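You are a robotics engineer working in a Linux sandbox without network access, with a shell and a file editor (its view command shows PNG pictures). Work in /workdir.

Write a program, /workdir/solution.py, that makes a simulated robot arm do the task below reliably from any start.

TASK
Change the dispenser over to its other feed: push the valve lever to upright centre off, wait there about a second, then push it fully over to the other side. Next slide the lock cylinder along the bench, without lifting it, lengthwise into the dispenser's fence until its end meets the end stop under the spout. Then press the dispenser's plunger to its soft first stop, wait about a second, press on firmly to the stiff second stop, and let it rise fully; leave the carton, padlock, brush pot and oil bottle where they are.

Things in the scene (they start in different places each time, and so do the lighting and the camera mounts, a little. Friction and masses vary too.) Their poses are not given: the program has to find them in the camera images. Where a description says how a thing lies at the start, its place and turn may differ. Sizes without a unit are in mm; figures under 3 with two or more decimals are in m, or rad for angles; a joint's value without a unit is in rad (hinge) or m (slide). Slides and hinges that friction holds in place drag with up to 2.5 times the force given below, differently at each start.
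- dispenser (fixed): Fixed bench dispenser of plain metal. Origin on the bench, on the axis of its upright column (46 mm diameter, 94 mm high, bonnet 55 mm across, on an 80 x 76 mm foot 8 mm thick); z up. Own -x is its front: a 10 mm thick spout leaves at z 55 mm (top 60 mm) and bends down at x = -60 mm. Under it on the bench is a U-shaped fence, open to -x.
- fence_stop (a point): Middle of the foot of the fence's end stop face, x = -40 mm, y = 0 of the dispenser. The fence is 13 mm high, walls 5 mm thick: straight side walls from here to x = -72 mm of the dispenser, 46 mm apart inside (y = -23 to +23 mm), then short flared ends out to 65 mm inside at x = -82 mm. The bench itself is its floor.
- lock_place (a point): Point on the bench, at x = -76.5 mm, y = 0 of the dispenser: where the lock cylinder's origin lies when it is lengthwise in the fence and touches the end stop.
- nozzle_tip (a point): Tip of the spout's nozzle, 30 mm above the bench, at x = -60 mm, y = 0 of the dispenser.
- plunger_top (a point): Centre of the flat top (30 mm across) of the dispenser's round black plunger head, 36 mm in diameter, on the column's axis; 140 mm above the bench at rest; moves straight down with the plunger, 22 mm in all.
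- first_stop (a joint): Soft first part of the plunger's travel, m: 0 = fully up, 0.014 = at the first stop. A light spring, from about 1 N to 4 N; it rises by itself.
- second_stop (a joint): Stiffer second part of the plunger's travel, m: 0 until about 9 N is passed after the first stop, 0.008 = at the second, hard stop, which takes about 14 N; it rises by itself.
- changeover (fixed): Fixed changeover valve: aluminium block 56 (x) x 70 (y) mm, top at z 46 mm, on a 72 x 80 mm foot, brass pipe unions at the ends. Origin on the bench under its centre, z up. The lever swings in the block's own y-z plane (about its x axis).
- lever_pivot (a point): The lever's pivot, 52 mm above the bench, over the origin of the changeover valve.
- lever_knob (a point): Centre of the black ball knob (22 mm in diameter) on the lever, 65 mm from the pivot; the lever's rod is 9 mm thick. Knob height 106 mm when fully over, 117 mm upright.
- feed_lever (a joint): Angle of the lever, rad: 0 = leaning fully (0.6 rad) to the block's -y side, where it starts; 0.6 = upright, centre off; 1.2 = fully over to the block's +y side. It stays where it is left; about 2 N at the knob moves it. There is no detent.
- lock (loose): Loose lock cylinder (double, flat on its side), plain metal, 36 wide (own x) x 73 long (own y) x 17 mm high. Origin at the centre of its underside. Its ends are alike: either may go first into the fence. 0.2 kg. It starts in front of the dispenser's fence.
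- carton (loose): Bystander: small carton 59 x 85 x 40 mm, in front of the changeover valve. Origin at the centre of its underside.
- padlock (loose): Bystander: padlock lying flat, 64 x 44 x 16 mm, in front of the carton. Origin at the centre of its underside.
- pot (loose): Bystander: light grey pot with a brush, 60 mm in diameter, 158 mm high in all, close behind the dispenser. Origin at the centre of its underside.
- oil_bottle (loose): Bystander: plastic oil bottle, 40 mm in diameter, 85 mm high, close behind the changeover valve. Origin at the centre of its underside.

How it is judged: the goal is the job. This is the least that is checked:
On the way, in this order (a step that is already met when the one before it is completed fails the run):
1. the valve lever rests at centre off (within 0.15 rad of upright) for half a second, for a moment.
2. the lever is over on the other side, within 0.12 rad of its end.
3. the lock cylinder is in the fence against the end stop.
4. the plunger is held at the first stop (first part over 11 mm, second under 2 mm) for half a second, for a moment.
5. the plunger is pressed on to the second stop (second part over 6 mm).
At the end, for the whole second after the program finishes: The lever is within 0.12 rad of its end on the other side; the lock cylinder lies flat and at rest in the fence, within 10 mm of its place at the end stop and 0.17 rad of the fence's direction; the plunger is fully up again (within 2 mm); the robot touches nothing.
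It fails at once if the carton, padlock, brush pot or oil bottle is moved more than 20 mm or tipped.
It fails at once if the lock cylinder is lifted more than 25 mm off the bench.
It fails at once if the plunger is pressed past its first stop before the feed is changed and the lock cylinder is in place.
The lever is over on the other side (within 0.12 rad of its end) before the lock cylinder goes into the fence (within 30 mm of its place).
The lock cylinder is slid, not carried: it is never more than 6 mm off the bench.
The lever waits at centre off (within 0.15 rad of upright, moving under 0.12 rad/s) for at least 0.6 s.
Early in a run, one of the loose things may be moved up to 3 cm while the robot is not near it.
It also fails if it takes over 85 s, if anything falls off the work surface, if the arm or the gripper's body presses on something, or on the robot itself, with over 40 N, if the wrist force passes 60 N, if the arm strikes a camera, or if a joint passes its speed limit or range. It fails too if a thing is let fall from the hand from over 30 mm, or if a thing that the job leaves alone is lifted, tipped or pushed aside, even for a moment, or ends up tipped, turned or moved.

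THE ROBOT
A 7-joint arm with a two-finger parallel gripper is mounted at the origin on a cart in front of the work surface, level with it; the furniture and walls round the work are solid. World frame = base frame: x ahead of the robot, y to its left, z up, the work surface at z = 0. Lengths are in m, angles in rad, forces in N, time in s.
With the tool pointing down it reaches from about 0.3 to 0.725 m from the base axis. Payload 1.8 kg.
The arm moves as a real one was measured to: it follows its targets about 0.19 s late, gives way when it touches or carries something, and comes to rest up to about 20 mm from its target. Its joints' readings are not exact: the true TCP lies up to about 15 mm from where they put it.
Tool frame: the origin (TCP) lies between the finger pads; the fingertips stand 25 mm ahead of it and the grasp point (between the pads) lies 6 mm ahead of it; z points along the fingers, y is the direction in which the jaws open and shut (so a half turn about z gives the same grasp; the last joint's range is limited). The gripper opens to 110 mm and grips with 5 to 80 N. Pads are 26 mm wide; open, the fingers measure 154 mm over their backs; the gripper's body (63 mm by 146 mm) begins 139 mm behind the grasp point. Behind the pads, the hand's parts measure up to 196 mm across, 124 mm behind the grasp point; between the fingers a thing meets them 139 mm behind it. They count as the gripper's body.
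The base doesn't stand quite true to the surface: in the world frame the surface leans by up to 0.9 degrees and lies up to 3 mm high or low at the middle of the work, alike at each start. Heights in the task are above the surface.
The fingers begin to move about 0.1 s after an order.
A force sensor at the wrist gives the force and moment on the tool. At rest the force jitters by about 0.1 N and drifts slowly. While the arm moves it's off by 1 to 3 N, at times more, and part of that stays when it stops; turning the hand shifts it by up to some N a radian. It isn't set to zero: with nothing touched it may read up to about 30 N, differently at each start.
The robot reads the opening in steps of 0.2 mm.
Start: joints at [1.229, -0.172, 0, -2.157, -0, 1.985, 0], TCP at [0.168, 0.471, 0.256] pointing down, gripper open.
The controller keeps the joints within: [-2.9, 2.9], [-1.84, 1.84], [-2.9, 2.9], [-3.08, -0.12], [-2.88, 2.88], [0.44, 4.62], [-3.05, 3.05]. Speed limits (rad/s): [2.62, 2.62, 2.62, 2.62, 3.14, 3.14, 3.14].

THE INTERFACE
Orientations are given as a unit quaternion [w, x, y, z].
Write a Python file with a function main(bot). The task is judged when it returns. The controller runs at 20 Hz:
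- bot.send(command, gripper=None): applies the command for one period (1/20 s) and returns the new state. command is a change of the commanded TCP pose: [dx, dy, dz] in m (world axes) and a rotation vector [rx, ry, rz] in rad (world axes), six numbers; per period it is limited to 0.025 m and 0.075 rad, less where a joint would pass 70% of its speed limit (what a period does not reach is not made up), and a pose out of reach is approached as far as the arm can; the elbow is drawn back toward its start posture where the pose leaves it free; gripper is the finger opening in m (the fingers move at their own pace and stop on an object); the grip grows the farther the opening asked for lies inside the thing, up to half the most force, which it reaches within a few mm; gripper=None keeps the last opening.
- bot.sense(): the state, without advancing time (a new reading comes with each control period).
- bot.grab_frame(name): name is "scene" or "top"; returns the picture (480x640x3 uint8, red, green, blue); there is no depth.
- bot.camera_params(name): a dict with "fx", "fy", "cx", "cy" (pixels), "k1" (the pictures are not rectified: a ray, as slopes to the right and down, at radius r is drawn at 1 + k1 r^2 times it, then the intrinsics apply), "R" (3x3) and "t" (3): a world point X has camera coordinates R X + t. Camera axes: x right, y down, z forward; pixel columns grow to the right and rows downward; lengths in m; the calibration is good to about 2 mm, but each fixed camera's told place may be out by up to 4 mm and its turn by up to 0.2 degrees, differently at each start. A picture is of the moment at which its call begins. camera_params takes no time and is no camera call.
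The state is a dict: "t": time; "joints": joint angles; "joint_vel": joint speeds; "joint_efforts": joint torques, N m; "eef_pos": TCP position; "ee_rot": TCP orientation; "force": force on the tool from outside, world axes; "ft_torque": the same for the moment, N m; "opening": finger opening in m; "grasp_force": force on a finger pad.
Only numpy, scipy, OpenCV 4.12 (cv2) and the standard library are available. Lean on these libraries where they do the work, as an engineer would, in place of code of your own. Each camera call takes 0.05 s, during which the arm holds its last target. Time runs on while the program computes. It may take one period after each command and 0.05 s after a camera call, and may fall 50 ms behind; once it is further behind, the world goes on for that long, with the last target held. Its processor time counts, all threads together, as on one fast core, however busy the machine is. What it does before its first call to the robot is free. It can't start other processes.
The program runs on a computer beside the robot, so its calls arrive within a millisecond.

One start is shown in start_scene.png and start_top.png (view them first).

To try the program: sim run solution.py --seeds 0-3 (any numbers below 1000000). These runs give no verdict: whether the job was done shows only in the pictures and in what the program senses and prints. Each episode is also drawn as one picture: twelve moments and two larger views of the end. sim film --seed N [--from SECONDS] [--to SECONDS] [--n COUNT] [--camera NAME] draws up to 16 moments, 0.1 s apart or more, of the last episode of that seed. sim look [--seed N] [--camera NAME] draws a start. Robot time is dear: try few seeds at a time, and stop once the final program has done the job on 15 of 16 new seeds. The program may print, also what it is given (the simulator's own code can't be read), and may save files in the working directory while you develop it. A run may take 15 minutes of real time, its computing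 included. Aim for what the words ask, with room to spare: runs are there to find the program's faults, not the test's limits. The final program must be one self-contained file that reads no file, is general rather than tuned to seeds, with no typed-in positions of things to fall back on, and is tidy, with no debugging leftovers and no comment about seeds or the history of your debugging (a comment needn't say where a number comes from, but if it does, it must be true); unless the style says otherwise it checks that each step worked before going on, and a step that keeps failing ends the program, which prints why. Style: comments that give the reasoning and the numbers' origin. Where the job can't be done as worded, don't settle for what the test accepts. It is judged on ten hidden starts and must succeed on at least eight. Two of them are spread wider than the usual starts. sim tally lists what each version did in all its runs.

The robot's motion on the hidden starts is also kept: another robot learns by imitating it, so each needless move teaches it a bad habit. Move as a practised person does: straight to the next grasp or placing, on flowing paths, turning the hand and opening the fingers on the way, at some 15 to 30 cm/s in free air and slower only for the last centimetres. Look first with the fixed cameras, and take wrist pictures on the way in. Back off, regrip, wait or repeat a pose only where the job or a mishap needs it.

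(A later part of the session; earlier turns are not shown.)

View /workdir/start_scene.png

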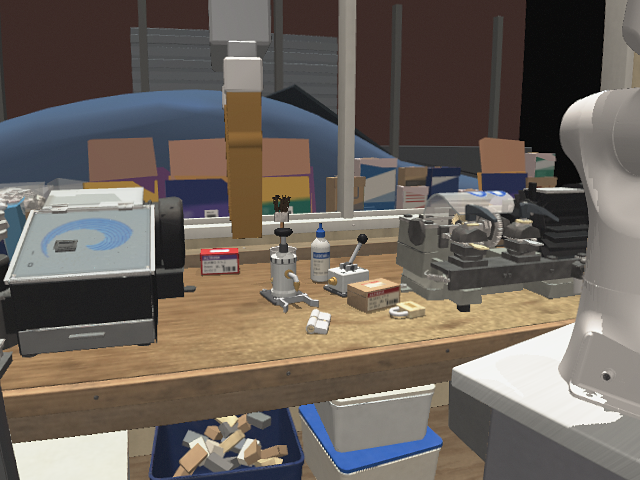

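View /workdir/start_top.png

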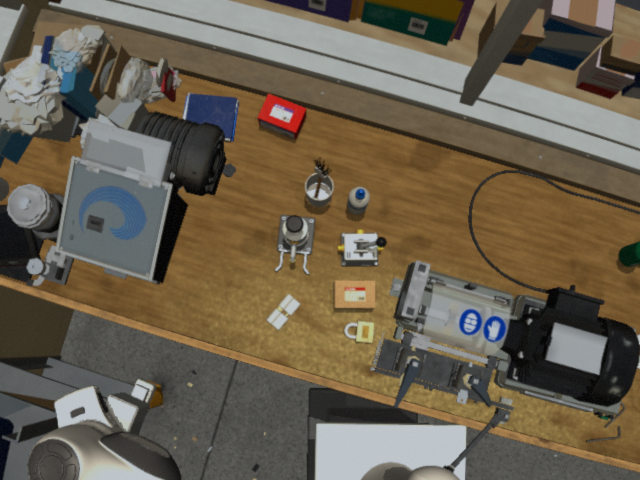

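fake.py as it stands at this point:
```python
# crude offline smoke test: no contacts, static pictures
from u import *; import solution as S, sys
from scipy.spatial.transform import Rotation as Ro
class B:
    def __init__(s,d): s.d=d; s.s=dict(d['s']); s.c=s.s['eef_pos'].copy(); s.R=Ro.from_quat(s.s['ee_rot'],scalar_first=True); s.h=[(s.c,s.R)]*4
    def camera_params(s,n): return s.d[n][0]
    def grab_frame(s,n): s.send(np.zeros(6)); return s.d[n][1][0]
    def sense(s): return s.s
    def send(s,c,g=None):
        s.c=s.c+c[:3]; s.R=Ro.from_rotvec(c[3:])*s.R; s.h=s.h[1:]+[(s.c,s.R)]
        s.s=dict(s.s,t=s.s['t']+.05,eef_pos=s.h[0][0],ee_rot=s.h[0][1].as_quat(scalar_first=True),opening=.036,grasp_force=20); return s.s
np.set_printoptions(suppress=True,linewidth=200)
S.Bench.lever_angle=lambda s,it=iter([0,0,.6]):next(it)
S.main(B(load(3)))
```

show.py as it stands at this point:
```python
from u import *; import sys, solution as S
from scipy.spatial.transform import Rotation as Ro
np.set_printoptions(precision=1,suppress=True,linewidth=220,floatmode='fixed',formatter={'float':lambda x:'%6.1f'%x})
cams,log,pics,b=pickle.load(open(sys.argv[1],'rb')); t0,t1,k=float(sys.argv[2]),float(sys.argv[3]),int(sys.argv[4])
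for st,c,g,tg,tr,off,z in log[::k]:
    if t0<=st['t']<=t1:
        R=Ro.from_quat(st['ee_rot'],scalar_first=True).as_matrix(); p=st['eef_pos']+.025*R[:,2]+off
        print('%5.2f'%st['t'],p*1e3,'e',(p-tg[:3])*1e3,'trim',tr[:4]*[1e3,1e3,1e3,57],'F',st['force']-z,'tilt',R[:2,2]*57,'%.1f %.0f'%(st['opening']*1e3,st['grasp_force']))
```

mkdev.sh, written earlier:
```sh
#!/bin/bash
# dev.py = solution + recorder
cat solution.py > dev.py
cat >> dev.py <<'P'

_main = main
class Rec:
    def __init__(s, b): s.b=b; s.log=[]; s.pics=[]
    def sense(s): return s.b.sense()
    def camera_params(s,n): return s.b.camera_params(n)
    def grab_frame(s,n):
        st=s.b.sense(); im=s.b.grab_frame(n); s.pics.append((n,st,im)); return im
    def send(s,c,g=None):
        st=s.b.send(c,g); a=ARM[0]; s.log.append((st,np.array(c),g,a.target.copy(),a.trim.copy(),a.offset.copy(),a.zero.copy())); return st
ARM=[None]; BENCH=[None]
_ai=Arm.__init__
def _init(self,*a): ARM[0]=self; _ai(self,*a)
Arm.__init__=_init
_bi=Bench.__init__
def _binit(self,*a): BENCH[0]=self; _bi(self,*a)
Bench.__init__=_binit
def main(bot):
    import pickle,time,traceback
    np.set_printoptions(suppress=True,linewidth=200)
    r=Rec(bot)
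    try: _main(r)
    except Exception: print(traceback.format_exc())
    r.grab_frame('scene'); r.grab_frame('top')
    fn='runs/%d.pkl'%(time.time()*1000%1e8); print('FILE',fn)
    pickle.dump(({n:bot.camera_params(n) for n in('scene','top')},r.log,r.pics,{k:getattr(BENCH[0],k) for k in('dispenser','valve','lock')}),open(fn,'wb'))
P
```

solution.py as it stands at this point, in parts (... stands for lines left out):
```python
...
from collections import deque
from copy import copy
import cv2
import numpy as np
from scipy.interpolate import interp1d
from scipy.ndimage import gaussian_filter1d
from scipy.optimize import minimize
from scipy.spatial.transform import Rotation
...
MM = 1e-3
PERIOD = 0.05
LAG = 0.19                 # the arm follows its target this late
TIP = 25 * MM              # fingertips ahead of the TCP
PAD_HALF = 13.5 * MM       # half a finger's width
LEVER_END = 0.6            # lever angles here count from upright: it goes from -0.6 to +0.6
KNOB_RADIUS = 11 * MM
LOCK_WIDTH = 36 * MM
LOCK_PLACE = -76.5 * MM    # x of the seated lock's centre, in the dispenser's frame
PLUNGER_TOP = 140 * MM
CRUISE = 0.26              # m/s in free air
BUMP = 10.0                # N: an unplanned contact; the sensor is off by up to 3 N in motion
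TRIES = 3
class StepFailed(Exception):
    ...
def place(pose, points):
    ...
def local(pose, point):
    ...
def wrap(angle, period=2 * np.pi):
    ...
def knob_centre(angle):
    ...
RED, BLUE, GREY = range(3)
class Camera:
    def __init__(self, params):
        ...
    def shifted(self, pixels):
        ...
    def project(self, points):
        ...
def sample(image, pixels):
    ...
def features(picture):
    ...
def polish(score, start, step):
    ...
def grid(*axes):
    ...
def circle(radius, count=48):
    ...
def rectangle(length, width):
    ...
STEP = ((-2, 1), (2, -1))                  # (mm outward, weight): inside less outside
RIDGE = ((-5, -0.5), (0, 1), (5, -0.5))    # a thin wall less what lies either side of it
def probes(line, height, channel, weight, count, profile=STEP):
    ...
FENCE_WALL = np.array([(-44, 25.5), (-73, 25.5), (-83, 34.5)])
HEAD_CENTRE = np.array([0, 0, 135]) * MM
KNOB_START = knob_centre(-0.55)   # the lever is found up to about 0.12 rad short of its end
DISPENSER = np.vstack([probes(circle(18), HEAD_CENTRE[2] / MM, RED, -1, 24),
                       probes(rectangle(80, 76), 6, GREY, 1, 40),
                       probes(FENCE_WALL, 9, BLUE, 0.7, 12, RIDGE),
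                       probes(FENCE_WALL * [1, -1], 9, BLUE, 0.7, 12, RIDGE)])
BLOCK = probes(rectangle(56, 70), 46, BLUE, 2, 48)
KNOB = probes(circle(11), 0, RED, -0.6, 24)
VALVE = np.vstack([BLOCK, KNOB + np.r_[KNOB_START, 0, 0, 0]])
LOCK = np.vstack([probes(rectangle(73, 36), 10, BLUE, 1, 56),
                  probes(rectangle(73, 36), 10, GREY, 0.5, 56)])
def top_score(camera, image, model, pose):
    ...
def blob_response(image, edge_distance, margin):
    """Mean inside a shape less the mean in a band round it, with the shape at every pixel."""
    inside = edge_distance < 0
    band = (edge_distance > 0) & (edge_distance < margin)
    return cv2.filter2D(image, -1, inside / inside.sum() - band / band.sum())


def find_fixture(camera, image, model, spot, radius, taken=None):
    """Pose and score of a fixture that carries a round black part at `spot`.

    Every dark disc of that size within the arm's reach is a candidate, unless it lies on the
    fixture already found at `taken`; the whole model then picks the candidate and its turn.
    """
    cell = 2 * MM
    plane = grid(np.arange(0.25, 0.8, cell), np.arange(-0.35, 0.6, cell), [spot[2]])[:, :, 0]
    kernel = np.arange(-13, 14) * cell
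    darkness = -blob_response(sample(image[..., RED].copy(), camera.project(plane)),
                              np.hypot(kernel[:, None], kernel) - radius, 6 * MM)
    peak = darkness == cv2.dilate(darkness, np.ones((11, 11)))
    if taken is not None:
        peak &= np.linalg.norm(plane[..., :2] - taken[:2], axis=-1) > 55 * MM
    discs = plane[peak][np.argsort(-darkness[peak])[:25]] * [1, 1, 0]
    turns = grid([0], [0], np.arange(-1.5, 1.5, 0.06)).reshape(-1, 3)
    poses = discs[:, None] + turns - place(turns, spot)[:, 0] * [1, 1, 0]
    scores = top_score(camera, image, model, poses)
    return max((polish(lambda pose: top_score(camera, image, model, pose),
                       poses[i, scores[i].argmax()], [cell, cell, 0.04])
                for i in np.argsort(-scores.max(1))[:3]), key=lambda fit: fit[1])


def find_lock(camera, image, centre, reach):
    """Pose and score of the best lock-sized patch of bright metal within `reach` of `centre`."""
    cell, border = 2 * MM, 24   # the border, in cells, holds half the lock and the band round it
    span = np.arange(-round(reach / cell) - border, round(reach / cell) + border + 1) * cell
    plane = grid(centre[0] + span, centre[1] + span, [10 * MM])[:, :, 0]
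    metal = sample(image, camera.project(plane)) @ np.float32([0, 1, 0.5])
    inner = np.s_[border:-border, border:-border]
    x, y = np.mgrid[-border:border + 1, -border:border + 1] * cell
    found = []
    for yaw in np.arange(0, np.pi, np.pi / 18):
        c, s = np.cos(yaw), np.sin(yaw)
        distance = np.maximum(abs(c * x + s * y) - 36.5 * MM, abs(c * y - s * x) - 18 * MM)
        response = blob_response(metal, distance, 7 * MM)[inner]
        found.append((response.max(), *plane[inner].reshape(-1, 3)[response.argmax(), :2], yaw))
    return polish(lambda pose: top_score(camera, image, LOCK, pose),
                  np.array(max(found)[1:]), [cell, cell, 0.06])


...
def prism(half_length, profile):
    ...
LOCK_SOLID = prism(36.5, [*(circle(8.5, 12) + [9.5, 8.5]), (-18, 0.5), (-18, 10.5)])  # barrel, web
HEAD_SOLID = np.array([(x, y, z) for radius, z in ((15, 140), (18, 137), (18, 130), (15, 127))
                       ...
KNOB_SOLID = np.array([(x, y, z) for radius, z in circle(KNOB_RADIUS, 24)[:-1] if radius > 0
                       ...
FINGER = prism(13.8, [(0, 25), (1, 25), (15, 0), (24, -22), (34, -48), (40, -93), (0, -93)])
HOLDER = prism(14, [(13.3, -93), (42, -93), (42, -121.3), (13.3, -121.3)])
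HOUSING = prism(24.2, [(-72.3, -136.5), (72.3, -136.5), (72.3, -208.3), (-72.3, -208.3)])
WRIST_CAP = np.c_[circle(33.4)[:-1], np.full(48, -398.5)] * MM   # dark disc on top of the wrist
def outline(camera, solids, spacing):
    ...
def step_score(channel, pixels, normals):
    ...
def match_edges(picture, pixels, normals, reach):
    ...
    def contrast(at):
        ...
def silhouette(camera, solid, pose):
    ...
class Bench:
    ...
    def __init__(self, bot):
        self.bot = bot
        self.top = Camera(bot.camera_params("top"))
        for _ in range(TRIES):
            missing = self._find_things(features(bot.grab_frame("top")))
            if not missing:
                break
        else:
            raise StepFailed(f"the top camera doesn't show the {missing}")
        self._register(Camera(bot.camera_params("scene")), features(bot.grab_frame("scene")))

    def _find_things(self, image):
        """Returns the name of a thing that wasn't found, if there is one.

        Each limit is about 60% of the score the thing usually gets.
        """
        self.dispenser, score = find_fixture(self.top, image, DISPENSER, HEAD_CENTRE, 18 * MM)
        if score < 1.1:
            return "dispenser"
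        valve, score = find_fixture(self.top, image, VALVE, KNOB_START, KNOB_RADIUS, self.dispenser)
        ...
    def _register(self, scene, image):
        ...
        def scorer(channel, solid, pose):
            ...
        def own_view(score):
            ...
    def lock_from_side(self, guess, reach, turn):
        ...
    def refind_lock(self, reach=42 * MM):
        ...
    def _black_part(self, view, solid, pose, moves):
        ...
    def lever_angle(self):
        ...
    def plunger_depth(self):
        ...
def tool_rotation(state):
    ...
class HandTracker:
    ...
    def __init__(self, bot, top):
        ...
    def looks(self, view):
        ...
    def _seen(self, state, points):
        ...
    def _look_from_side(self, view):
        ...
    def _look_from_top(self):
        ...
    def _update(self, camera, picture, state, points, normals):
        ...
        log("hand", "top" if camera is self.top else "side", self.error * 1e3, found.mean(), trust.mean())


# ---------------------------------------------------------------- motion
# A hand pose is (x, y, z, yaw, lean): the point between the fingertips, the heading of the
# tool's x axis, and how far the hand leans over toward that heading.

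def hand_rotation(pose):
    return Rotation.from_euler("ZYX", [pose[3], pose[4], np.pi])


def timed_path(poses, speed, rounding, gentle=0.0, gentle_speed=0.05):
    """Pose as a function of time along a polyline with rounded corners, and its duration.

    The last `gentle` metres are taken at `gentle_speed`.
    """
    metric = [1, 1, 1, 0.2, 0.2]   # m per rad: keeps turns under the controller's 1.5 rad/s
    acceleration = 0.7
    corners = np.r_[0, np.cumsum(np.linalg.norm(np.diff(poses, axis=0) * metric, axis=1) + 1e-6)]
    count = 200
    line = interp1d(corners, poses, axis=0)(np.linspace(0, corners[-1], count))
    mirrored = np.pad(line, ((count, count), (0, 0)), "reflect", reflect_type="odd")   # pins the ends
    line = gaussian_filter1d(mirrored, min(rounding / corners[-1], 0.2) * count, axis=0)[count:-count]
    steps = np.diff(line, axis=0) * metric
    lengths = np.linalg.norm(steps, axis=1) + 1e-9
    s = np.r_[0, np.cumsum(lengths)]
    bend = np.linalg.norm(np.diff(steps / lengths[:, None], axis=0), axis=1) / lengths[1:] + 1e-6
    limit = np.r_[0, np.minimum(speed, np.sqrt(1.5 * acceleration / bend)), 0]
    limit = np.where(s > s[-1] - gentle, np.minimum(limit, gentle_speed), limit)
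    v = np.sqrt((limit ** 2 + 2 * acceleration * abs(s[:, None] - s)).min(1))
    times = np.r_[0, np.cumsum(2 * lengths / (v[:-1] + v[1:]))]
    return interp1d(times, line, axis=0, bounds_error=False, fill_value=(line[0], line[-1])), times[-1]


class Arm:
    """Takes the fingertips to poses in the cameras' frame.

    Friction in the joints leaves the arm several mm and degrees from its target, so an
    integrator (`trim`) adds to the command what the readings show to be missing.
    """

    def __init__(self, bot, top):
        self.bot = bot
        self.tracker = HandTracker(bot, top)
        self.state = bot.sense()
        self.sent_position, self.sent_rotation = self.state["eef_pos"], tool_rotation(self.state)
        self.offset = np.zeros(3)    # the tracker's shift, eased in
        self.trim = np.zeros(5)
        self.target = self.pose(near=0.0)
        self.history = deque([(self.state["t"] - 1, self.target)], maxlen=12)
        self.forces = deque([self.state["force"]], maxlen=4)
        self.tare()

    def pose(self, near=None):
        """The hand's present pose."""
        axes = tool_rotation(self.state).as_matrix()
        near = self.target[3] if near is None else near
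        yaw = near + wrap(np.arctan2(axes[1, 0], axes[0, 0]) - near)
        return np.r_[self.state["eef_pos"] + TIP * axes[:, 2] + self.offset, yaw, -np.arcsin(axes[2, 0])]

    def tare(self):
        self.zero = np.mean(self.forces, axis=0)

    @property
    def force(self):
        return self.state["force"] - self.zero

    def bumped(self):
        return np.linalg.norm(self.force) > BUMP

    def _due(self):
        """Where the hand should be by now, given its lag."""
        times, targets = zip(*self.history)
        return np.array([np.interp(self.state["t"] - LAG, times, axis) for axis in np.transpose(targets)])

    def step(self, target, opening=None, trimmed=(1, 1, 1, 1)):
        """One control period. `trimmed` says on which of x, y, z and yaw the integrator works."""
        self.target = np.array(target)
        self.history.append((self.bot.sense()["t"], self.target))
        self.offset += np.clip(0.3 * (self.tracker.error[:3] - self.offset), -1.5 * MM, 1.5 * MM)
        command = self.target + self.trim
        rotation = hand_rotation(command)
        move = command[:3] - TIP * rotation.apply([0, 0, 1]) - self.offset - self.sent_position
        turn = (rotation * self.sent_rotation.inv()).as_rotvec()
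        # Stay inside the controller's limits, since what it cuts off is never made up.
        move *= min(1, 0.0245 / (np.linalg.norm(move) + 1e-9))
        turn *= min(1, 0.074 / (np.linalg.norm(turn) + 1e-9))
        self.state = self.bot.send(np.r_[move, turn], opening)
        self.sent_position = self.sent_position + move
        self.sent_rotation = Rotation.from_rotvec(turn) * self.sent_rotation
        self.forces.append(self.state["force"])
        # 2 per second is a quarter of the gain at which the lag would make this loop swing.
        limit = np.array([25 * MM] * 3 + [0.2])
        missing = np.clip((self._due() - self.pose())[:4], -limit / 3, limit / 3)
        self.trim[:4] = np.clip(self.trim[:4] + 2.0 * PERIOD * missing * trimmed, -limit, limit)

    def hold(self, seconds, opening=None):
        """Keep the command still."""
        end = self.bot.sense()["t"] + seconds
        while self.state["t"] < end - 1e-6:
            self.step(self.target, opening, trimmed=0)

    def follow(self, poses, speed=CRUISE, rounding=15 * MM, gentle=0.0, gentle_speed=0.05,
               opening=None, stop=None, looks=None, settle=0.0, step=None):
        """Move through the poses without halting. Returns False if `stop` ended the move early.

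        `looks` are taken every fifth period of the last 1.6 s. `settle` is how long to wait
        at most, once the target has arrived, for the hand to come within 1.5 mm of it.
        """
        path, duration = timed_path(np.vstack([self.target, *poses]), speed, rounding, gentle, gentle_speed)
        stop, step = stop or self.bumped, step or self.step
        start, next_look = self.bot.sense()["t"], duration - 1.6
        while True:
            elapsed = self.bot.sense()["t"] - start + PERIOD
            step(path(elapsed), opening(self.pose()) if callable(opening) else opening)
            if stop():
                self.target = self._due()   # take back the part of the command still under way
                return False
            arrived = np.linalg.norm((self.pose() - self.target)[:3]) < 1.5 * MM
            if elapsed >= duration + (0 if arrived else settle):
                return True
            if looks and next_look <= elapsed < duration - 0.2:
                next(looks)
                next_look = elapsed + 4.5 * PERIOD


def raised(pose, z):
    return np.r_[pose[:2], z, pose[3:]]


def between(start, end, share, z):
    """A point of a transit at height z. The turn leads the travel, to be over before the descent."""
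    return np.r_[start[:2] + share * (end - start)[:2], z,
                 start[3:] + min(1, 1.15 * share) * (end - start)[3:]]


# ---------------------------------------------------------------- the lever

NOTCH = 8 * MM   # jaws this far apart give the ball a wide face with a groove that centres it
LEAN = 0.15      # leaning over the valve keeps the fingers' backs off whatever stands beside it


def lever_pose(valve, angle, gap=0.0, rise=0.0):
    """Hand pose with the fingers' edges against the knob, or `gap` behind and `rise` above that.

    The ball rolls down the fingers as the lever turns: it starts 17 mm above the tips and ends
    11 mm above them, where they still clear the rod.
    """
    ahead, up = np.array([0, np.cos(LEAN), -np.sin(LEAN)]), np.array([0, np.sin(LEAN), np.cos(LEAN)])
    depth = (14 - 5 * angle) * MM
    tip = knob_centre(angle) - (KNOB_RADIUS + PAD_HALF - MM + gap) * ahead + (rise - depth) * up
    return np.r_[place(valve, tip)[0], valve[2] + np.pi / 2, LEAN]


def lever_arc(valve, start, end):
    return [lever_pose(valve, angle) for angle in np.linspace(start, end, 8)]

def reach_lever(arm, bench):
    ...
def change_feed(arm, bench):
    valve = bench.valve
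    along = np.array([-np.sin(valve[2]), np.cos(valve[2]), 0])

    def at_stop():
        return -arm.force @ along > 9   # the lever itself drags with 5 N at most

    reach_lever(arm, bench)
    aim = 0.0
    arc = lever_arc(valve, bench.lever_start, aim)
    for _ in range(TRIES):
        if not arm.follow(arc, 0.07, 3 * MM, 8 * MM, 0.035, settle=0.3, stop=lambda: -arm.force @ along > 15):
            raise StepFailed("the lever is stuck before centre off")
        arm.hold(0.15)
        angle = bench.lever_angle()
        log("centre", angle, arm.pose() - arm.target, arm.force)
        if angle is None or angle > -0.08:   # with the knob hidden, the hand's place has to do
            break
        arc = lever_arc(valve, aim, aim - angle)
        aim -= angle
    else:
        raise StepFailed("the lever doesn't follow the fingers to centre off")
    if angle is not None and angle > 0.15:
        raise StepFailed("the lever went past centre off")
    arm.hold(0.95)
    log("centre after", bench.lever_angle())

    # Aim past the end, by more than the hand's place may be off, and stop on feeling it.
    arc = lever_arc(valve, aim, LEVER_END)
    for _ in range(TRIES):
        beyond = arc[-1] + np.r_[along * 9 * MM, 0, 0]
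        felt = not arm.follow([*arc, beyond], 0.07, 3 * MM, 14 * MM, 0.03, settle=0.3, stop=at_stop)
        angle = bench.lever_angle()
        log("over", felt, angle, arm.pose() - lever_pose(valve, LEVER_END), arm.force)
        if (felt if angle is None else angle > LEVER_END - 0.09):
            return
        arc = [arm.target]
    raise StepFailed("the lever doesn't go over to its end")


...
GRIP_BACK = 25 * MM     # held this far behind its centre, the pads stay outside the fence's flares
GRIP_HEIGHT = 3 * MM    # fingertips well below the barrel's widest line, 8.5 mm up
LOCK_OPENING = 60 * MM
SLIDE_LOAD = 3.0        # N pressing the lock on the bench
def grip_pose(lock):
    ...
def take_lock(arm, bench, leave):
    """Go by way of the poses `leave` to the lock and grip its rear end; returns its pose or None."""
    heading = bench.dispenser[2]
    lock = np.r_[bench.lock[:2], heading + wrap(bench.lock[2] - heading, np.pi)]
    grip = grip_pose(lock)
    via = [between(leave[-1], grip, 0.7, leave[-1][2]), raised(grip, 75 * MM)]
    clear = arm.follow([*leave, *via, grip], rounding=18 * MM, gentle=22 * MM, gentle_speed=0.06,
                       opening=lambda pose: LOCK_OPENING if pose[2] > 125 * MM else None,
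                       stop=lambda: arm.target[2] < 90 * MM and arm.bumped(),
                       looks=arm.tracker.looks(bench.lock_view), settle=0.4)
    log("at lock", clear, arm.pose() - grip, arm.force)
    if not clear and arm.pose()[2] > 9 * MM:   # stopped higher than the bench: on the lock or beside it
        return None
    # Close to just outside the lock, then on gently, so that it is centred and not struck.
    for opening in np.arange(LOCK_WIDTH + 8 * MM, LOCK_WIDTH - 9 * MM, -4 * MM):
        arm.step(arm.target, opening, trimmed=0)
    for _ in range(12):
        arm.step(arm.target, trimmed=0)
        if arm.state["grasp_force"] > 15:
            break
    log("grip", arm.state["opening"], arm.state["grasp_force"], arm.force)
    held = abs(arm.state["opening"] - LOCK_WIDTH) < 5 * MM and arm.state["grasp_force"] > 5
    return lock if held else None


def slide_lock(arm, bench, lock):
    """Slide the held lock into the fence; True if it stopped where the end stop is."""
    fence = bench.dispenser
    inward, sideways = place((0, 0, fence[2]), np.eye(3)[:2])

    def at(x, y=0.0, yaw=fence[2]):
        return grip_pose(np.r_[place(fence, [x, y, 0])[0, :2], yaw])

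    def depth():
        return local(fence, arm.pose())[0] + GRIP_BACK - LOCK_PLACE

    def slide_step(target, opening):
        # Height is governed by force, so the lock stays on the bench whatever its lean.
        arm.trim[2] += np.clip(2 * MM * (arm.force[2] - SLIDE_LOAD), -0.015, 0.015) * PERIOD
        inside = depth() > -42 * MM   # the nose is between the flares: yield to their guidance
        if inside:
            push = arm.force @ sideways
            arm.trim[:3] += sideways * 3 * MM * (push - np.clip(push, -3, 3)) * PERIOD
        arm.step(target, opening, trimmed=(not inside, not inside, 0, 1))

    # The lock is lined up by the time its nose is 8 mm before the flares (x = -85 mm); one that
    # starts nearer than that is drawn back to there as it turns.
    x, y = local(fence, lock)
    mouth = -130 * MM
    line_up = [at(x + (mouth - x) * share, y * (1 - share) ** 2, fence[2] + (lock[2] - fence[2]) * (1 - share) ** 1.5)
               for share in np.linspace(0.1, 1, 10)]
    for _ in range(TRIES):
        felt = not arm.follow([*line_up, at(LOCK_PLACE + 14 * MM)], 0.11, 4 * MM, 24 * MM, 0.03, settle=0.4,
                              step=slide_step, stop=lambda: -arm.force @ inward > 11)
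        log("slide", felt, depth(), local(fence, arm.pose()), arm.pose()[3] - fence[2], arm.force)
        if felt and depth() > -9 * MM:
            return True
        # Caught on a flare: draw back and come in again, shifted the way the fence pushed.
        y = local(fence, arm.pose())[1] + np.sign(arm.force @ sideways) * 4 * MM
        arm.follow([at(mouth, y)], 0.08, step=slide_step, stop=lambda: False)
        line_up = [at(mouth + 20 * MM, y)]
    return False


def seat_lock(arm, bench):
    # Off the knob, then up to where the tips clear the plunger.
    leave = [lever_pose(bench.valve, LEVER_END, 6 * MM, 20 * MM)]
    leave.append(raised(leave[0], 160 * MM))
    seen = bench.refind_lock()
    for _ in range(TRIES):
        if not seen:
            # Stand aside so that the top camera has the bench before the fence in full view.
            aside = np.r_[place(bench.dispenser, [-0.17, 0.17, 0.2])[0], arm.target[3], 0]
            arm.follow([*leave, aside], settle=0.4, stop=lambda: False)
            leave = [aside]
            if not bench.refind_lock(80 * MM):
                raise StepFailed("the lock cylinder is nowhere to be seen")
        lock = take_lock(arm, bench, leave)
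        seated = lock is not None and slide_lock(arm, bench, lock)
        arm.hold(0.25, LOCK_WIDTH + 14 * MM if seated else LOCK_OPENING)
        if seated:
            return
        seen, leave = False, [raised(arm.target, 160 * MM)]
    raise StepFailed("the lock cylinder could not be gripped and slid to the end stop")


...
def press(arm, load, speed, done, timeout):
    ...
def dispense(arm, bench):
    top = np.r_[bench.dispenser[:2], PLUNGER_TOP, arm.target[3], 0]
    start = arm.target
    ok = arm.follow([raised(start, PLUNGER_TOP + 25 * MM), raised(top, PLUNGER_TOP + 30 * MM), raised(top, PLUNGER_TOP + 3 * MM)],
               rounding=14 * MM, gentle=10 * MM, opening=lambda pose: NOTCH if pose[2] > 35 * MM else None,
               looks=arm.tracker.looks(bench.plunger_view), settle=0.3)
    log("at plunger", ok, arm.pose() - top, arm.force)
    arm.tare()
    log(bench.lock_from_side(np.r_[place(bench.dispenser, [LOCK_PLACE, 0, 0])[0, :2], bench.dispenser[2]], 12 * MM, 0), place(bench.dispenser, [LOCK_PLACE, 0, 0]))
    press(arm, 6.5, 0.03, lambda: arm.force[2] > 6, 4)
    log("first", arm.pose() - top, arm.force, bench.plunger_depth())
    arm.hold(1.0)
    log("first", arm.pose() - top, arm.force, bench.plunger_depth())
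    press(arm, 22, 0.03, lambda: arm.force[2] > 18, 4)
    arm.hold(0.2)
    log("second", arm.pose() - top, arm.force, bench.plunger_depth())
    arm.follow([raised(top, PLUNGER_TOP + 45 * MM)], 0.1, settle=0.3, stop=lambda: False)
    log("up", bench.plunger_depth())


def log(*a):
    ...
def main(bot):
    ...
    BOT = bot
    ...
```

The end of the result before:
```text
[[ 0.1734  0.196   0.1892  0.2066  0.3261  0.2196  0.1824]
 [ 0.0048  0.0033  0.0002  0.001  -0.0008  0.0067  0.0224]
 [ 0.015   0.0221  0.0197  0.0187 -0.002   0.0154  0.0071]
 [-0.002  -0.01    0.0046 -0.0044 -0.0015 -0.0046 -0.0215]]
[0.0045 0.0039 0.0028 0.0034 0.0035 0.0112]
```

```bash
cd /workdir; cat > prof.py <<'E'
from u import *; from solution import *; import time,cProfile,pstats,resource
class B:
    def __init__(s,d): s.d=d; s.k=0
    def camera_params(s,n): return s.d[n][0]
    def grab_frame(s,n): return s.d[n][1][s.k]
for i in range(3):
    d=load(i); t=time.process_time(); w=time.time(); Bench(B(d)); r=resource.getrusage(0); print(time.process_time()-t,time.time()-w,r.ru_utime,r.ru_stime)
cProfile.run('Bench(B(d))','p.out'); pstats.Stats('p.out').sort_stats('cumtime').print_stats(16)
E
python3 prof.py | cut -c1-150;  OPENBLAS_NUM_THREADS=1 python3 prof.py | head -3
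```

```text
1.4887482559999998 1.4907114505767822 1.448067 1.173007
0.4264121270000003 0.42642641067504883 1.850343 1.211992
0.5792147239999998 0.5792484283447266 2.410316 1.233351
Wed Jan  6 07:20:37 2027    p.out

         29296 function calls in 0.473 seconds

   Ordered by: cumulative time
   List reduced from 172 to 16 due to restriction <16>

   ncalls  tottime  percall  cumtime  percall filename:lineno(function)
        1    0.000    0.000    0.473    0.473 {built-in method builtins.exec}
        1    0.000    0.000    0.473    0.473 <string>:1(<module>)
        1    0.001    0.001    0.473    0.473 /workdir/solution.py:296(__init__)
        1    0.000    0.000    0.441    0.441 /workdir/solution.py:307(_find_things)
        2    0.004    0.002    0.284    0.142 /workdir/solution.py:171(find_fixture)
       20    0.001    0.000    0.236    0.012 /workdir/solution.py:164(blob_response)
       20    0.235    0.012    0.235    0.012 {filter2D}
        1    0.002    0.002    0.146    0.146 /workdir/solution.py:194(find_lock)
      365    0.013    0.000    0.135    0.000 /workdir/solution.py:160(top_score)
      383    0.078    0.000    0.099    0.000 /workdir/solution.py:81(project)
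       12    0.000    0.000    0.074    0.006 /workdir/solution.py:106(polish)
        5    0.000    0.000    0.067    0.013 {built-in method builtins.max}
        8    0.000    0.000    0.056    0.007 /workdir/solution.py:189(<genexpr>)


1.6774155250000002 1.6803781986236572 0.852011 1.387897
0.43178516899999986 0.43195033073425293 1.260568 1.412664
0.4250735480000003 0.42521071434020996 1.671727 1.427805
```

```bash
cd /workdir; sed -i 's|return cv2.filter2D(image, -1, inside / inside.sum() - band / band.sum())|return cv2.filter2D(image, -1, np.float32(inside / inside.sum() - band / band.sum()))|' solution.py; cat > prof.py <<'E'
from u import *; from solution import *; import time,cProfile,pstats,resource
class B:
    def __init__(s,d): s.d=d; s.k=0
    def camera_params(s,n): return s.d[n][0]
    def grab_frame(s,n): return s.d[n][1][s.k]
d=load(1)
for k in range(2):
  cProfile.run('Bench(B(d))','p.out'); pstats.Stats('p.out').sort_stats('tottime').print_stats(6)
im=np.random.rand(275,475).astype('f4');k=np.random.rand(27,27).astype('f4')
for f in(lambda:cv2.filter2D(im,-1,k),lambda:cv2.matchTemplate(im,k,cv2.TM_CCORR)):
  for i in range(2): t=time.time();f();print(time.time()-t)
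E
python3 prof.py | cut -c1-150 | grep -v '^$'
```

```text
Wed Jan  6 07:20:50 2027    p.out
         28847 function calls in 0.413 seconds
   Ordered by: internal time
   List reduced from 174 to 6 due to restriction <6>
   ncalls  tottime  percall  cumtime  percall filename:lineno(function)
       20    0.215    0.011    0.215    0.011 {filter2D}
      373    0.057    0.000    0.073    0.000 /workdir/solution.py:81(project)
     1355    0.022    0.000    0.022    0.000 {method 'reduce' of 'numpy.ufunc' objects}
      363    0.016    0.000    0.025    0.000 /workdir/solution.py:43(place)
      590    0.015    0.000    0.015    0.000 {remap}
      355    0.009    0.000    0.102    0.000 /workdir/solution.py:160(top_score)
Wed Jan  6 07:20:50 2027    p.out
         28844 function calls in 0.401 seconds
   Ordered by: internal time
   List reduced from 172 to 6 due to restriction <6>
   ncalls  tottime  percall  cumtime  percall filename:lineno(function)
       20    0.213    0.011    0.213    0.011 {filter2D}
      373    0.056    0.000    0.072    0.000 /workdir/solution.py:81(project)
     1355    0.022    0.000    0.022    0.000 {method 'reduce' of 'numpy.ufunc' objects}
      363    0.015    0.000    0.024    0.000 /workdir/solution.py:43(place)
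      590    0.012    0.000    0.012    0.000 {remap}
0.04035687446594238
0.040418386459350586
0.008962392807006836
0.0011138916015625
```

```bash
cd /workdir; python3 - <<'E'
s=open('solution.py').read()
def rep(a,b):
    global s
    assert s.count(a)==1,(s.count(a),a)
    s=s.replace(a,b)
def sect(a,b,new):
    global s
    i=s.index(a); j=s.index(b,i); s=s[:i]+new+s[j:]
rep("return cv2.filter2D(image, -1, np.float32(inside / inside.sum() - band / band.sum()))","return cv2.matchTemplate(image, np.float32(inside / inside.sum() - band / band.sum()), cv2.TM_CCORR)")
rep('with the shape at every pixel."""','wherever the shape fits in the image."""')
rep("    peak = darkness == cv2","    plane = plane[13:-13, 13:-13]\n    peak = darkness == cv2")
rep("np.arange(0.25, 0.8, cell), np.arange(-0.35, 0.6, cell)","np.arange(0.25, 0.85, cell), np.arange(-0.35, 0.65, cell)")
rep("7 * MM)[inner]","7 * MM)")
sect("class Arm:","def raised(",'''class Arm:
    """Takes the fingertips to poses in the cameras' frame.

    The arm is soft, and friction in its joints leaves it several mm and degrees from its
    target. A PI loop on the readings adds what is missing to the command.
    """

    def __init__(self, bot, top):
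        self.bot = bot
        self.tracker = HandTracker(bot, top)
        self.state = bot.sense()
        self.sent_position, self.sent_rotation = self.state["eef_pos"], tool_rotation(self.state)
        self.offset = np.zeros(3)    # the tracker's shift, eased in
        self.proportional, self.integral = np.zeros(5), np.zeros(5)
        self.recent = deque([self.state], maxlen=4)
        self._restart_at(self.pose(near=0.0))
        self.tare()

    def _restart_at(self, pose):
        self.target = pose
        self.history = deque([(self.bot.sense()["t"], pose)], maxlen=12)

    def pose(self, near=None):
        """The hand's present pose, with its yaw within half a turn of `near` or of the target's."""
        axes = tool_rotation(self.state).as_matrix()
        near = self.target[3] if near is None else near
        yaw = near + wrap(np.arctan2(axes[1, 0], axes[0, 0]) - near)
        return np.r_[self.state["eef_pos"] + TIP * axes[:, 2] + self.offset, yaw, -np.arcsin(axes[2, 0])]

    def tare(self):
        self.zero = np.mean([state["force"] for state in self.recent], axis=0)

    @property
    def force(self):
        return self.state["force"] - self.zero

    def bumped(self):
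        return np.linalg.norm(self.force) > BUMP

    def blocked(self, direction, load):
        """Whether the fingertips push with over `load` that way and have come to a stand."""
        first, last = (state["eef_pos"] + tool_rotation(state).apply([0, 0, TIP])
                       for state in (self.recent[0], self.state))
        speed = (last - first) @ direction / (self.state["t"] - self.recent[0]["t"])
        return -self.force @ direction > load and speed < 6 * MM

    def _due(self):
        """Where the hand should be by now: it answers a command over about 0.1 to 0.3 s."""
        times, targets = zip(*self.history)
        then = self.state["t"] - LAG + np.array([-0.1, -0.05, 0, 0.05, 0.1])
        return np.array([np.interp(then, times, axis).mean() for axis in np.transpose(targets)])

    def step(self, target, opening=None, servo=(1, 1, 1, 1, 0)):
        """One control period. `servo` says which parts of the pose the PI loop works on."""
        self.target = np.array(target)
        self.history.append((self.bot.sense()["t"], self.target))
        self.offset += np.clip(0.3 * (self.tracker.error[:3] - self.offset), -1.5 * MM, 1.5 * MM)
        command = self.target + self.proportional + self.integral
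        rotation = hand_rotation(command)
        move = command[:3] - rotation.apply([0, 0, TIP]) - self.offset - self.sent_position
        turn = (rotation * self.sent_rotation.inv()).as_rotvec()
        # Stay inside the controller's limits, since what it cuts off is never made up.
        move *= min(1, 0.0245 / (np.linalg.norm(move) + 1e-9))
        turn *= min(1, 0.074 / (np.linalg.norm(turn) + 1e-9))
        self.state = self.bot.send(np.r_[move, turn], opening)
        self.recent.append(self.state)
        self.sent_position = self.sent_position + move
        self.sent_rotation = Rotation.from_rotvec(turn) * self.sent_rotation

        # The gains are under a third of those at which the lag would make the loop swing. In fast
        # motion the error says little about friction, so there the integral fades instead of growing.
        due = self._due()
        missing = due - self.pose()
        slow = 1 / (1 + (np.linalg.norm((self.target - due) * METRIC) / LAG / 0.09) ** 4)
        limit = 25 * MM / METRIC
        self.proportional += servo * 0.5 * (np.clip(0.7 * missing, -limit, limit) - self.proportional)
        self.integral += servo * PERIOD * (3.0 * slow * missing - 3.0 * (1 - slow) * self.integral)
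        self.integral = np.clip(self.integral, -limit, limit)

    def ease(self, direction, lead):
        """Stay where the hand is, and cut the command's lead in that direction back to `lead`."""
        ahead = self.target + self.proportional + self.integral - self.pose()
        ahead[:3] -= direction * max(0, ahead[:3] @ direction - lead)
        self.proportional, self.integral = np.zeros(5), ahead
        self._restart_at(self.pose())

    def hold(self, seconds, opening=None):
        """Keep the command still."""
        end = self.bot.sense()["t"] + seconds
        while self.state["t"] < end - 1e-6:
            self.step(self.target, opening, servo=0)

    def follow(self, poses, speed=CRUISE, rounding=15 * MM, gentle=0.0, gentle_speed=0.05,
               opening=None, stop=None, looks=None, settle=0.0, step=None):
        """Move through the poses without halting. Returns False if `stop` ended the move early.

        `looks` are taken every fifth period of the last 1.7 s. `settle` is how long to wait
        at most, once the target has arrived, for the hand to come within 2 mm of it.
        """
        path, duration = timed_path(np.vstack([self.target, *poses]), speed, rounding, gentle, gentle_speed)
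        stop, step = stop or self.bumped, step or self.step
        start, next_look = self.bot.sense()["t"], duration - 1.7
        while True:
            elapsed = self.bot.sense()["t"] - start + PERIOD
            step(path(elapsed), opening(self.pose()) if callable(opening) else opening)
            if stop():
                self._restart_at(self._due())   # take back the part of the command still under way
                return False
            arrived = np.linalg.norm((self.pose() - self.target)[:3]) < 2 * MM
            if elapsed >= duration + (0 if arrived else settle):
                return True
            if looks and next_look <= elapsed < duration - 0.2:
                next(looks)
                next_look = elapsed + 4.5 * PERIOD


''')
s=s.replace("servo * 0.5","np.multiply(servo, 0.5)").replace("servo * PERIOD","np.multiply(servo, PERIOD)")
rep("    metric = [1, 1, 1, 0.2, 0.2]   # m per rad: keeps turns under the controller's 1.5 rad/s\n","")
s=s.replace("* metric","* METRIC")
rep("def hand_rotation","METRIC = np.array([1, 1, 1, 0.2, 0.2])   # m per rad: at cruise, turns stay under the 1.5 rad/s limit\n\n\ndef hand_rotation")
s=s.replace("trimmed=0","servo=0")
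rep('''        return -arm.force @ along > 9   # the lever itself drags with 5 N at most''','''        near_end = local(valve, arm.pose())[1] > local(valve, lever_pose(valve, LEVER_END))[1] - 8 * MM
        return arm.blocked(along, 7 if near_end else 15)   # the lever itself drags with 5 N at most''')
rep('''        angle = bench.lever_angle()
        log("over", felt, angle, arm.pose() - lever_pose(valve, LEVER_END), arm.force)
''','''        log("over", felt, arm.pose() - lever_pose(valve, LEVER_END), arm.force)
        arm.ease(along, 0)
        arm.step(arm.target)
        angle = bench.lever_angle()
        log("over", angle)
''')
rep("        arc = [arm.target]\n","        arc = arc[-1:]\n")
rep('''    held = abs(arm.state["opening"] - LOCK_WIDTH) < 5 * MM and''','''    # The pads sink in about 4 mm under the grip.
    held = abs(arm.state["opening"] - (LOCK_WIDTH - 4 * MM)) < 6 * MM and''')
sect("    def slide_step","    # The lock is lined up",'''    yielded = 0.0

    def slide_step(target, opening):
        nonlocal yielded
        # Height is governed by force, so the lock stays on the bench whatever its lean.
        arm.integral[2] += np.clip(3 * MM * (arm.force[2] - SLIDE_LOAD), -0.015, 0.015) * PERIOD
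        if depth() > -44 * MM:   # the nose is between the flares: yield to their guidance
            push = arm.force @ sideways
            yielded += 8 * MM * (push - np.clip(push, -3, 3)) * PERIOD
        arm.step(target + np.r_[yielded * sideways, 0, 0], opening, servo=(1, 1, 0, 1, 0))

''')
sect("    for _ in range(TRIES):\n        felt = not arm.follow([*line_up","def seat_lock",'''    for _ in range(TRIES):
        # Aim past the end stop, by more than the lock's place may be off, and stop on feeling it.
        felt = not arm.follow([*line_up, at(LOCK_PLACE + 12 * MM)], 0.11, 4 * MM, 24 * MM, 0.035, settle=0.8,
                              step=slide_step, stop=lambda: arm.blocked(inward, 7))
        log("slide", felt, depth(), local(fence, arm.pose()), arm.pose()[3] - fence[2], arm.force, yielded)
        push = arm.force @ sideways
        arm.ease(inward, 4 * MM)
        if felt and depth() > -9 * MM:
            return True
        # Caught on a flare: draw back and come in again, shifted the way the fence pushed.
        y, yielded = local(fence, arm.pose())[1] + np.sign(push) * 5 * MM, 0.0
        arm.follow([at(mouth, y)], 0.08, step=slide_step, stop=lambda: False)
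        line_up = [at(mouth + 20 * MM, y)]
    return False


''')
rep('''opening=lambda pose: NOTCH if pose[2] > 35 * MM''','''opening=lambda pose: NOTCH if pose[2] > 30 * MM''')
open('solution.py','w').write(s)
E
sed -i 's/a.trim.copy()/(a.proportional+a.integral).copy()/' mkdev.sh; ./mkdev.sh; python3 fake.py | head -8; sim run dev.py --seeds 0-0
```

```text
0.10 [ 0.5843  0.2002 -0.0656] [ 0.4987  0.0566 -0.3379] [0.4246 0.212  0.0854] -0.6
4.35 centre 0 [ 0.0001 -0.0001  0.0003 -0.      0.    ] [0. 0. 0.]
5.30 centre after 0
6.40 over False [ 0.0026  0.0074  0.0001 -0.      0.    ] [0. 0. 0.]
6.45 over 0.6
6.50 lock top [-0.0001 -0.0001 -0.0001] 0.9993
9.10 at lock True [-0.0003  0.0004 -0.0002 -0.0021  0.    ] [0. 0. 0.]
9.40 grip 0.036 20 [0. 0. 0.]
seed 0: ran (5.63 s, 0.13 s of it while the program computed)
  peaks (forces smoothed over 0.04 s; joint_speed as a share of its limit): {'wrist_N': 8.36, 'joint_speed': 0.21}
  printed:
    0.23 [ 0.568   0.1084 -0.2504] [ 0.5134  0.2529 -0.1538] [0.4142 0.1106 5.1979] -0.52
    1.28 hand side [  3.555   -6.3822  -0.2357  -5.8358   3.8285 -11.9601] 0.7517 0.7457
    1.53 hand top [  2.1335  -5.9672  -0.6863 -13.6978   0.7196 -12.7628] 0.8333 0.6018
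    1.78 hand side [  2.5645  -5.1012  -1.9476 -13.0504   0.2861 -14.2776] 0.874 0.7097
    2.03 hand top [  2.2837  -4.9238  -1.9938 -13.6945   0.8706 -14.2539] 0.9375 0.6283
    2.28 hand side [  2.1199  -3.6181  -2.7116 -12.1227   2.2896 -15.5207] 0.9358 0.5504
    2.53 hand top [  2.0842  -3.7157  -2.7411 -11.6073   2.4867 -15.6361] 0.9583 0.6025
    4.23 black 87 0.3876
    4.23 centre 0.17 [ 0.0018  0.0012 -0.0037 -0.003   0.0074] [-0.5261 -0.2769 -0.5307]
    Stopped: the lever went past centre off.
    FILE runs/20130101.pkl
seed 0 drawn, picture: /workdir/pics/film_19_0.png
1 run
```

```bash
cd /workdir; python3 show.py runs/20130101.pkl 1.5 5 1
cat > pv.py <<'E'
from u import *; import sys, solution as S
from scipy.spatial.transform import Rotation as Ro
cams,log,pics,b=pickle.load(open(sys.argv[1],'rb')); t0,t1=float(sys.argv[2]),float(sys.argv[3]); n=sys.argv[4] if len(sys.argv)>4 else 'scene'
O=[]
for m,s,im in pics:
    if m==n and t0<=s['t']<=t1:
        c=proj(cams[n],s['eef_pos']-[0,0,.02]).round().astype(int); o=cv2.resize(cv2.copyMakeBorder(im,60,60,60,60,0)[c[1]:c[1]+120,c[0]:c[0]+120],None,fx=4,fy=4,interpolation=cv2.INTER_CUBIC)
        cv2.putText(o,'%.2f'%s['t'],(5,20),0,.7,(255,255,0),2); O.append(o)
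while len(O)%4: O.append(O[0]*0)
save('z.png',np.vstack([np.hstack(O[k:k+4]) for k in range(0,len(O),4)]))
E
python3 pv.py runs/20130101.pkl 1.5 6
```

View /workdir/z.png

```text
 1.58 [ 361.0  308.7  199.0] e [ -39.6   24.2    5.1] trim [   6.1   -3.7   -1.2    0.6] F [   0.3    0.1    0.2] tilt [  -1.2   -4.5] 7.9 0
 1.63 [ 369.7  300.9  196.8] e [ -41.0   24.3    4.5] trim [   7.3   -2.6   -0.9    0.6] F [  -0.5   -0.3    0.6] tilt [  -1.4   -4.7] 7.9 0
 1.68 [ 378.8  293.4  194.8] e [ -41.9   24.8    4.0] trim [   8.4   -2.1   -0.5    0.7] F [  -1.4    0.3   -0.5] tilt [  -1.4   -5.0] 7.9 0
 1.73 [ 389.0  286.0  193.1] e [ -41.8   25.3    3.8] trim [   9.3   -2.1   -0.2    0.7] F [  -0.5    0.8   -0.5] tilt [  -1.5   -5.3] 7.9 0
 1.83 [ 411.3  271.5  189.7] e [ -39.6   26.8    3.2] trim [   9.7   -2.2    0.1    0.7] F [   0.3   -0.2   -0.4] tilt [  -1.5   -5.9] 7.9 0
 1.88 [ 421.6  264.8  187.9] e [ -39.4   28.2    2.8] trim [   9.1   -2.8    0.4    0.6] F [   0.1   -0.1   -0.5] tilt [  -1.5   -6.1] 7.9 0
 1.93 [ 431.8  257.9  186.4] e [ -39.3   29.4    2.5] trim [   8.7   -3.5    0.6    0.7] F [  -0.1    0.9    0.0] tilt [  -1.5   -6.4] 7.9 0
 1.98 [ 442.3  250.4  185.0] e [ -38.5   29.6    2.5] trim [   8.5   -4.3    0.7    0.6] F [  -0.7    0.3   -0.3] tilt [  -1.5   -6.6] 7.9 0
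 2.08 [ 463.2  233.3  182.6] e [ -32.3   25.0    5.7] trim [   8.2   -4.9    0.8    0.6] F [   0.2   -0.4   -0.2] tilt [  -1.5   -7.0] 7.9 0
 2.13 [ 472.3  224.9  181.4] e [ -27.5   20.7    9.4] trim [   7.5   -4.6    0.6    0.5] F [  -0.2    0.1    0.3] tilt [  -1.5   -7.2] 7.9 0
 2.18 [ 480.5  216.6  180.0] e [ -22.1   15.8   15.1] trim [   7.1   -4.1    0.2    0.5] F [  -0.7    0.4   -0.1] tilt [  -1.6   -7.5] 7.9 0
 2.23 [ 487.7  208.5  177.9] e [ -16.3   10.4   22.6] trim [   6.8   -3.1   -0.5    0.5] F [   0.2   -0.1    0.7] tilt [  -1.7   -7.7] 7.9 0
 2.33 [ 499.1  196.7  169.6] e [  -5.2    1.6   31.0] trim [   6.2   -1.6   -1.7    0.5] F [   0.7   -0.1   -0.1] tilt [  -1.6   -8.0] 7.9 0
 2.38 [ 502.5  192.9  163.9] e [  -1.8   -1.3   31.0] trim [   4.4    0.7   -4.0    0.5] F [  -0.4   -1.4   -0.1] tilt [  -1.7   -8.2] 7.9 0
 2.43 [ 505.4  190.8  157.2] e [   1.2   -2.7   28.6] trim [   2.8    2.5   -6.0    0.6] F [   0.5   -0.7    0.3] tilt [  -1.7   -8.3] 7.9 0
 2.48 [ 507.2  189.9  149.1] e [   3.1   -3.0   24.4] trim [   1.2    3.7   -7.9    0.6] F [   0.1   -0.9    0.1] tilt [  -1.6   -8.5] 7.9 0
 2.58 [ 506.7  190.5  131.5] e [   2.8   -1.2   14.7] trim [  -0.5    4.5   -9.0    0.6] F [  -0.2   -0.0   -1.0] tilt [  -1.7   -8.9] 7.9 0
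 2.63 [ 505.1  191.4  123.6] e [   1.2    0.3   10.8] trim [  -1.3    4.1   -7.1    0.5] F [  -0.7    0.1   -1.1] tilt [  -1.8   -9.1] 7.9 0
 2.68 [ 503.6  192.5  116.8] e [  -0.2    1.9    8.0] trim [  -1.1    3.3   -4.7    0.3] F [  -0.6    0.4   -1.5] tilt [  -1.8   -9.2] 7.9 0
 2.73 [ 502.1  193.2  111.0] e [  -1.6    3.3    6.1] trim [  -0.4    2.2   -2.1    0.1] F [  -0.5    0.9   -1.8] tilt [  -1.9   -9.3] 7.9 0
 2.78 [ 500.4  192.9  106.6] e [  -3.2    3.6    5.6] trim [   0.7    1.0    0.3   -0.1] F [  -0.8   -0.5   -0.8] tilt [  -2.0   -9.3] 7.9 1
 2.83 [ 499.2  191.8  103.7] e [  -4.3    2.8    5.3] trim [   2.1    0.1    2.0   -0.3] F [  -1.0    0.5   -0.9] tilt [  -2.2   -9.4] 7.9 0
 2.88 [ 499.2  190.6  102.0] e [  -4.2    1.8    5.1] trim [   3.5   -0.2    2.8   -0.5] F [  -0.9    0.1   -0.9] tilt [  -2.2   -9.3] 7.9 0
 2.93 [ 500.0  189.1  101.1] e [  -3.5    0.4    4.6] trim [   4.6   -0.1    2.6   -0.5] F [  -0.6    0.4   -0.8] tilt [  -2.1   -9.2] 7.9 0
 2.98 [ 501.1  187.5  100.8] e [  -2.5   -2.0    4.4] trim [   5.0    0.4    1.6   -0.5] F [  -0.7   -0.2   -0.4] tilt [  -2.1   -9.2] 7.9 0
 3.03 [ 502.3  186.2  100.8] e [  -1.7   -6.0    4.7] trim [   4.9    1.3    0.2   -0.4] F [  -0.2   -0.5   -0.2] tilt [  -2.1   -9.1] 7.9 0
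 3.08 [ 503.3  185.3  100.7] e [  -1.3  -10.3    4.4] trim [   4.5    2.6   -1.4   -0.3] F [  -0.0   -0.3   -0.2] tilt [  -2.0   -9.0] 7.9 0
 3.13 [ 503.9  185.2  100.4] e [  -1.1  -13.6    2.8] trim [   3.9    4.3   -2.9   -0.1] F [  -0.3   -0.7   -0.3] tilt [  -2.0   -8.9] 7.9 0
 3.18 [ 504.1  186.4   99.7] e [  -1.4  -15.5    0.5] trim [   3.4    6.1   -3.8   -0.0] F [  -0.2   -1.1   -0.4] tilt [  -1.9   -8.9] 7.9 0
 3.23 [ 503.7  188.8   98.7] e [  -2.3  -16.2   -1.9] trim [   3.2    7.9   -4.1   -0.0] F [  -0.2   -1.2   -0.9] tilt [  -1.9   -8.8] 7.9 0
 3.28 [ 503.1  191.9   98.0] e [  -3.4  -16.3   -4.0] trim [   3.5    9.4   -3.7   -0.1] F [  -2.2   -6.8    4.7] tilt [  -1.8   -8.9] 7.9 4
 3.33 [ 503.4  194.1   98.1] e [  -3.6  -17.3   -5.1] trim [   4.2   10.7   -2.7   -0.1] F [  -2.1   -7.2    4.6] tilt [  -1.7   -8.9] 7.9 4
 3.38 [ 503.9  196.5   98.9] e [  -3.6  -18.3   -5.3] trim [   4.8   12.2   -1.7   -0.2] F [  -2.6   -6.8    3.8] tilt [  -1.6   -8.9] 7.9 4
 3.43 [ 504.4  199.3  100.4] e [  -3.7  -18.8   -4.7] trim [   5.2   13.9   -0.8   -0.2] F [  -2.7   -6.4    4.2] tilt [  -1.6   -8.8] 7.9 3
 3.48 [ 505.0  202.9  102.3] e [  -3.4  -17.5   -3.2] trim [   5.5   15.5   -0.3   -0.2] F [  -2.5   -5.0    2.4] tilt [  -1.5   -8.8] 7.9 3
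 3.53 [ 505.6  207.4  104.2] e [  -3.0  -14.6   -1.7] trim [   5.8   16.8   -0.4   -0.2] F [  -1.8   -4.9    2.0] tilt [  -1.4   -8.8] 7.9 3
 3.58 [ 506.5  212.5  106.0] e [  -2.4  -11.2   -0.2] trim [   6.0   17.3   -0.8   -0.2] F [  -2.2   -4.6    2.6] tilt [  -1.3   -8.8] 7.9 2
 3.63 [ 507.3  217.8  107.4] e [  -1.9   -7.7    1.0] trim [   6.0   17.0   -1.5   -0.2] F [  -2.7   -3.8    1.5] tilt [  -1.2   -8.7] 7.9 2
 3.68 [ 508.1  222.7  108.2] e [  -1.3   -4.5    1.6] trim [   5.9   15.8   -2.3   -0.3] F [  -2.1   -3.2    2.8] tilt [  -1.1   -8.7] 7.9 2
 3.73 [ 508.9  226.9  108.5] e [  -0.7   -1.0    1.8] trim [   5.7   14.0   -3.1   -0.3] F [  -2.1   -2.7    2.4] tilt [  -1.0   -8.7] 7.9 2
 3.78 [ 509.6  230.2  108.2] e [   0.0    2.4    1.6] trim [   5.4   11.8   -3.7   -0.4] F [  -2.0   -2.8    2.6] tilt [  -0.9   -8.7] 7.9 2
 3.83 [ 510.1  232.4  107.5] e [   0.6    4.6    0.8] trim [   5.0    9.5   -3.9   -0.5] F [  -1.5   -2.2    2.3] tilt [  -0.9   -8.7] 7.9 2
 3.88 [ 510.4  233.2  106.4] e [   0.9    5.3   -0.2] trim [   4.6    7.5   -3.7   -0.5] F [  -1.2   -1.9    1.8] tilt [  -0.9   -8.8] 7.9 2
 3.93 [ 510.5  232.6  105.2] e [   0.9    4.8   -1.4] trim [   4.3    6.1   -3.1   -0.6] F [  -1.0   -0.2   -0.4] tilt [  -1.0   -8.8] 7.9 0
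 3.98 [ 510.4  231.7  104.1] e [   0.9    3.9   -2.5] trim [   4.0    5.4   -2.2   -0.6] F [  -0.9    0.1   -0.4] tilt [  -1.1   -8.9] 7.9 0
 4.03 [ 510.5  230.8  103.3] e [   0.9    2.9   -3.4] trim [   3.8    5.2   -1.1   -0.6] F [  -1.0    0.3   -0.5] tilt [  -1.2   -8.9] 7.9 0
 4.08 [ 510.7  230.0  102.9] e [   1.1    2.1   -3.8] trim [   3.7    5.2    0.1   -0.5] F [  -0.6   -0.2   -0.8] tilt [  -1.3   -8.9] 7.9 0
 4.13 [ 511.0  229.4  102.9] e [   1.5    1.5   -3.8] trim [   3.7    5.2    0.1   -0.5] F [  -0.4   -0.7   -0.1] tilt [  -1.3   -8.9] 7.9 0
 4.18 [ 511.3  229.0  103.0] e [   1.8    1.2   -3.7] trim [   3.7    5.2    0.1   -0.5] F [  -0.5   -0.3   -0.5] tilt [  -1.3   -8.8] 7.9 0
```

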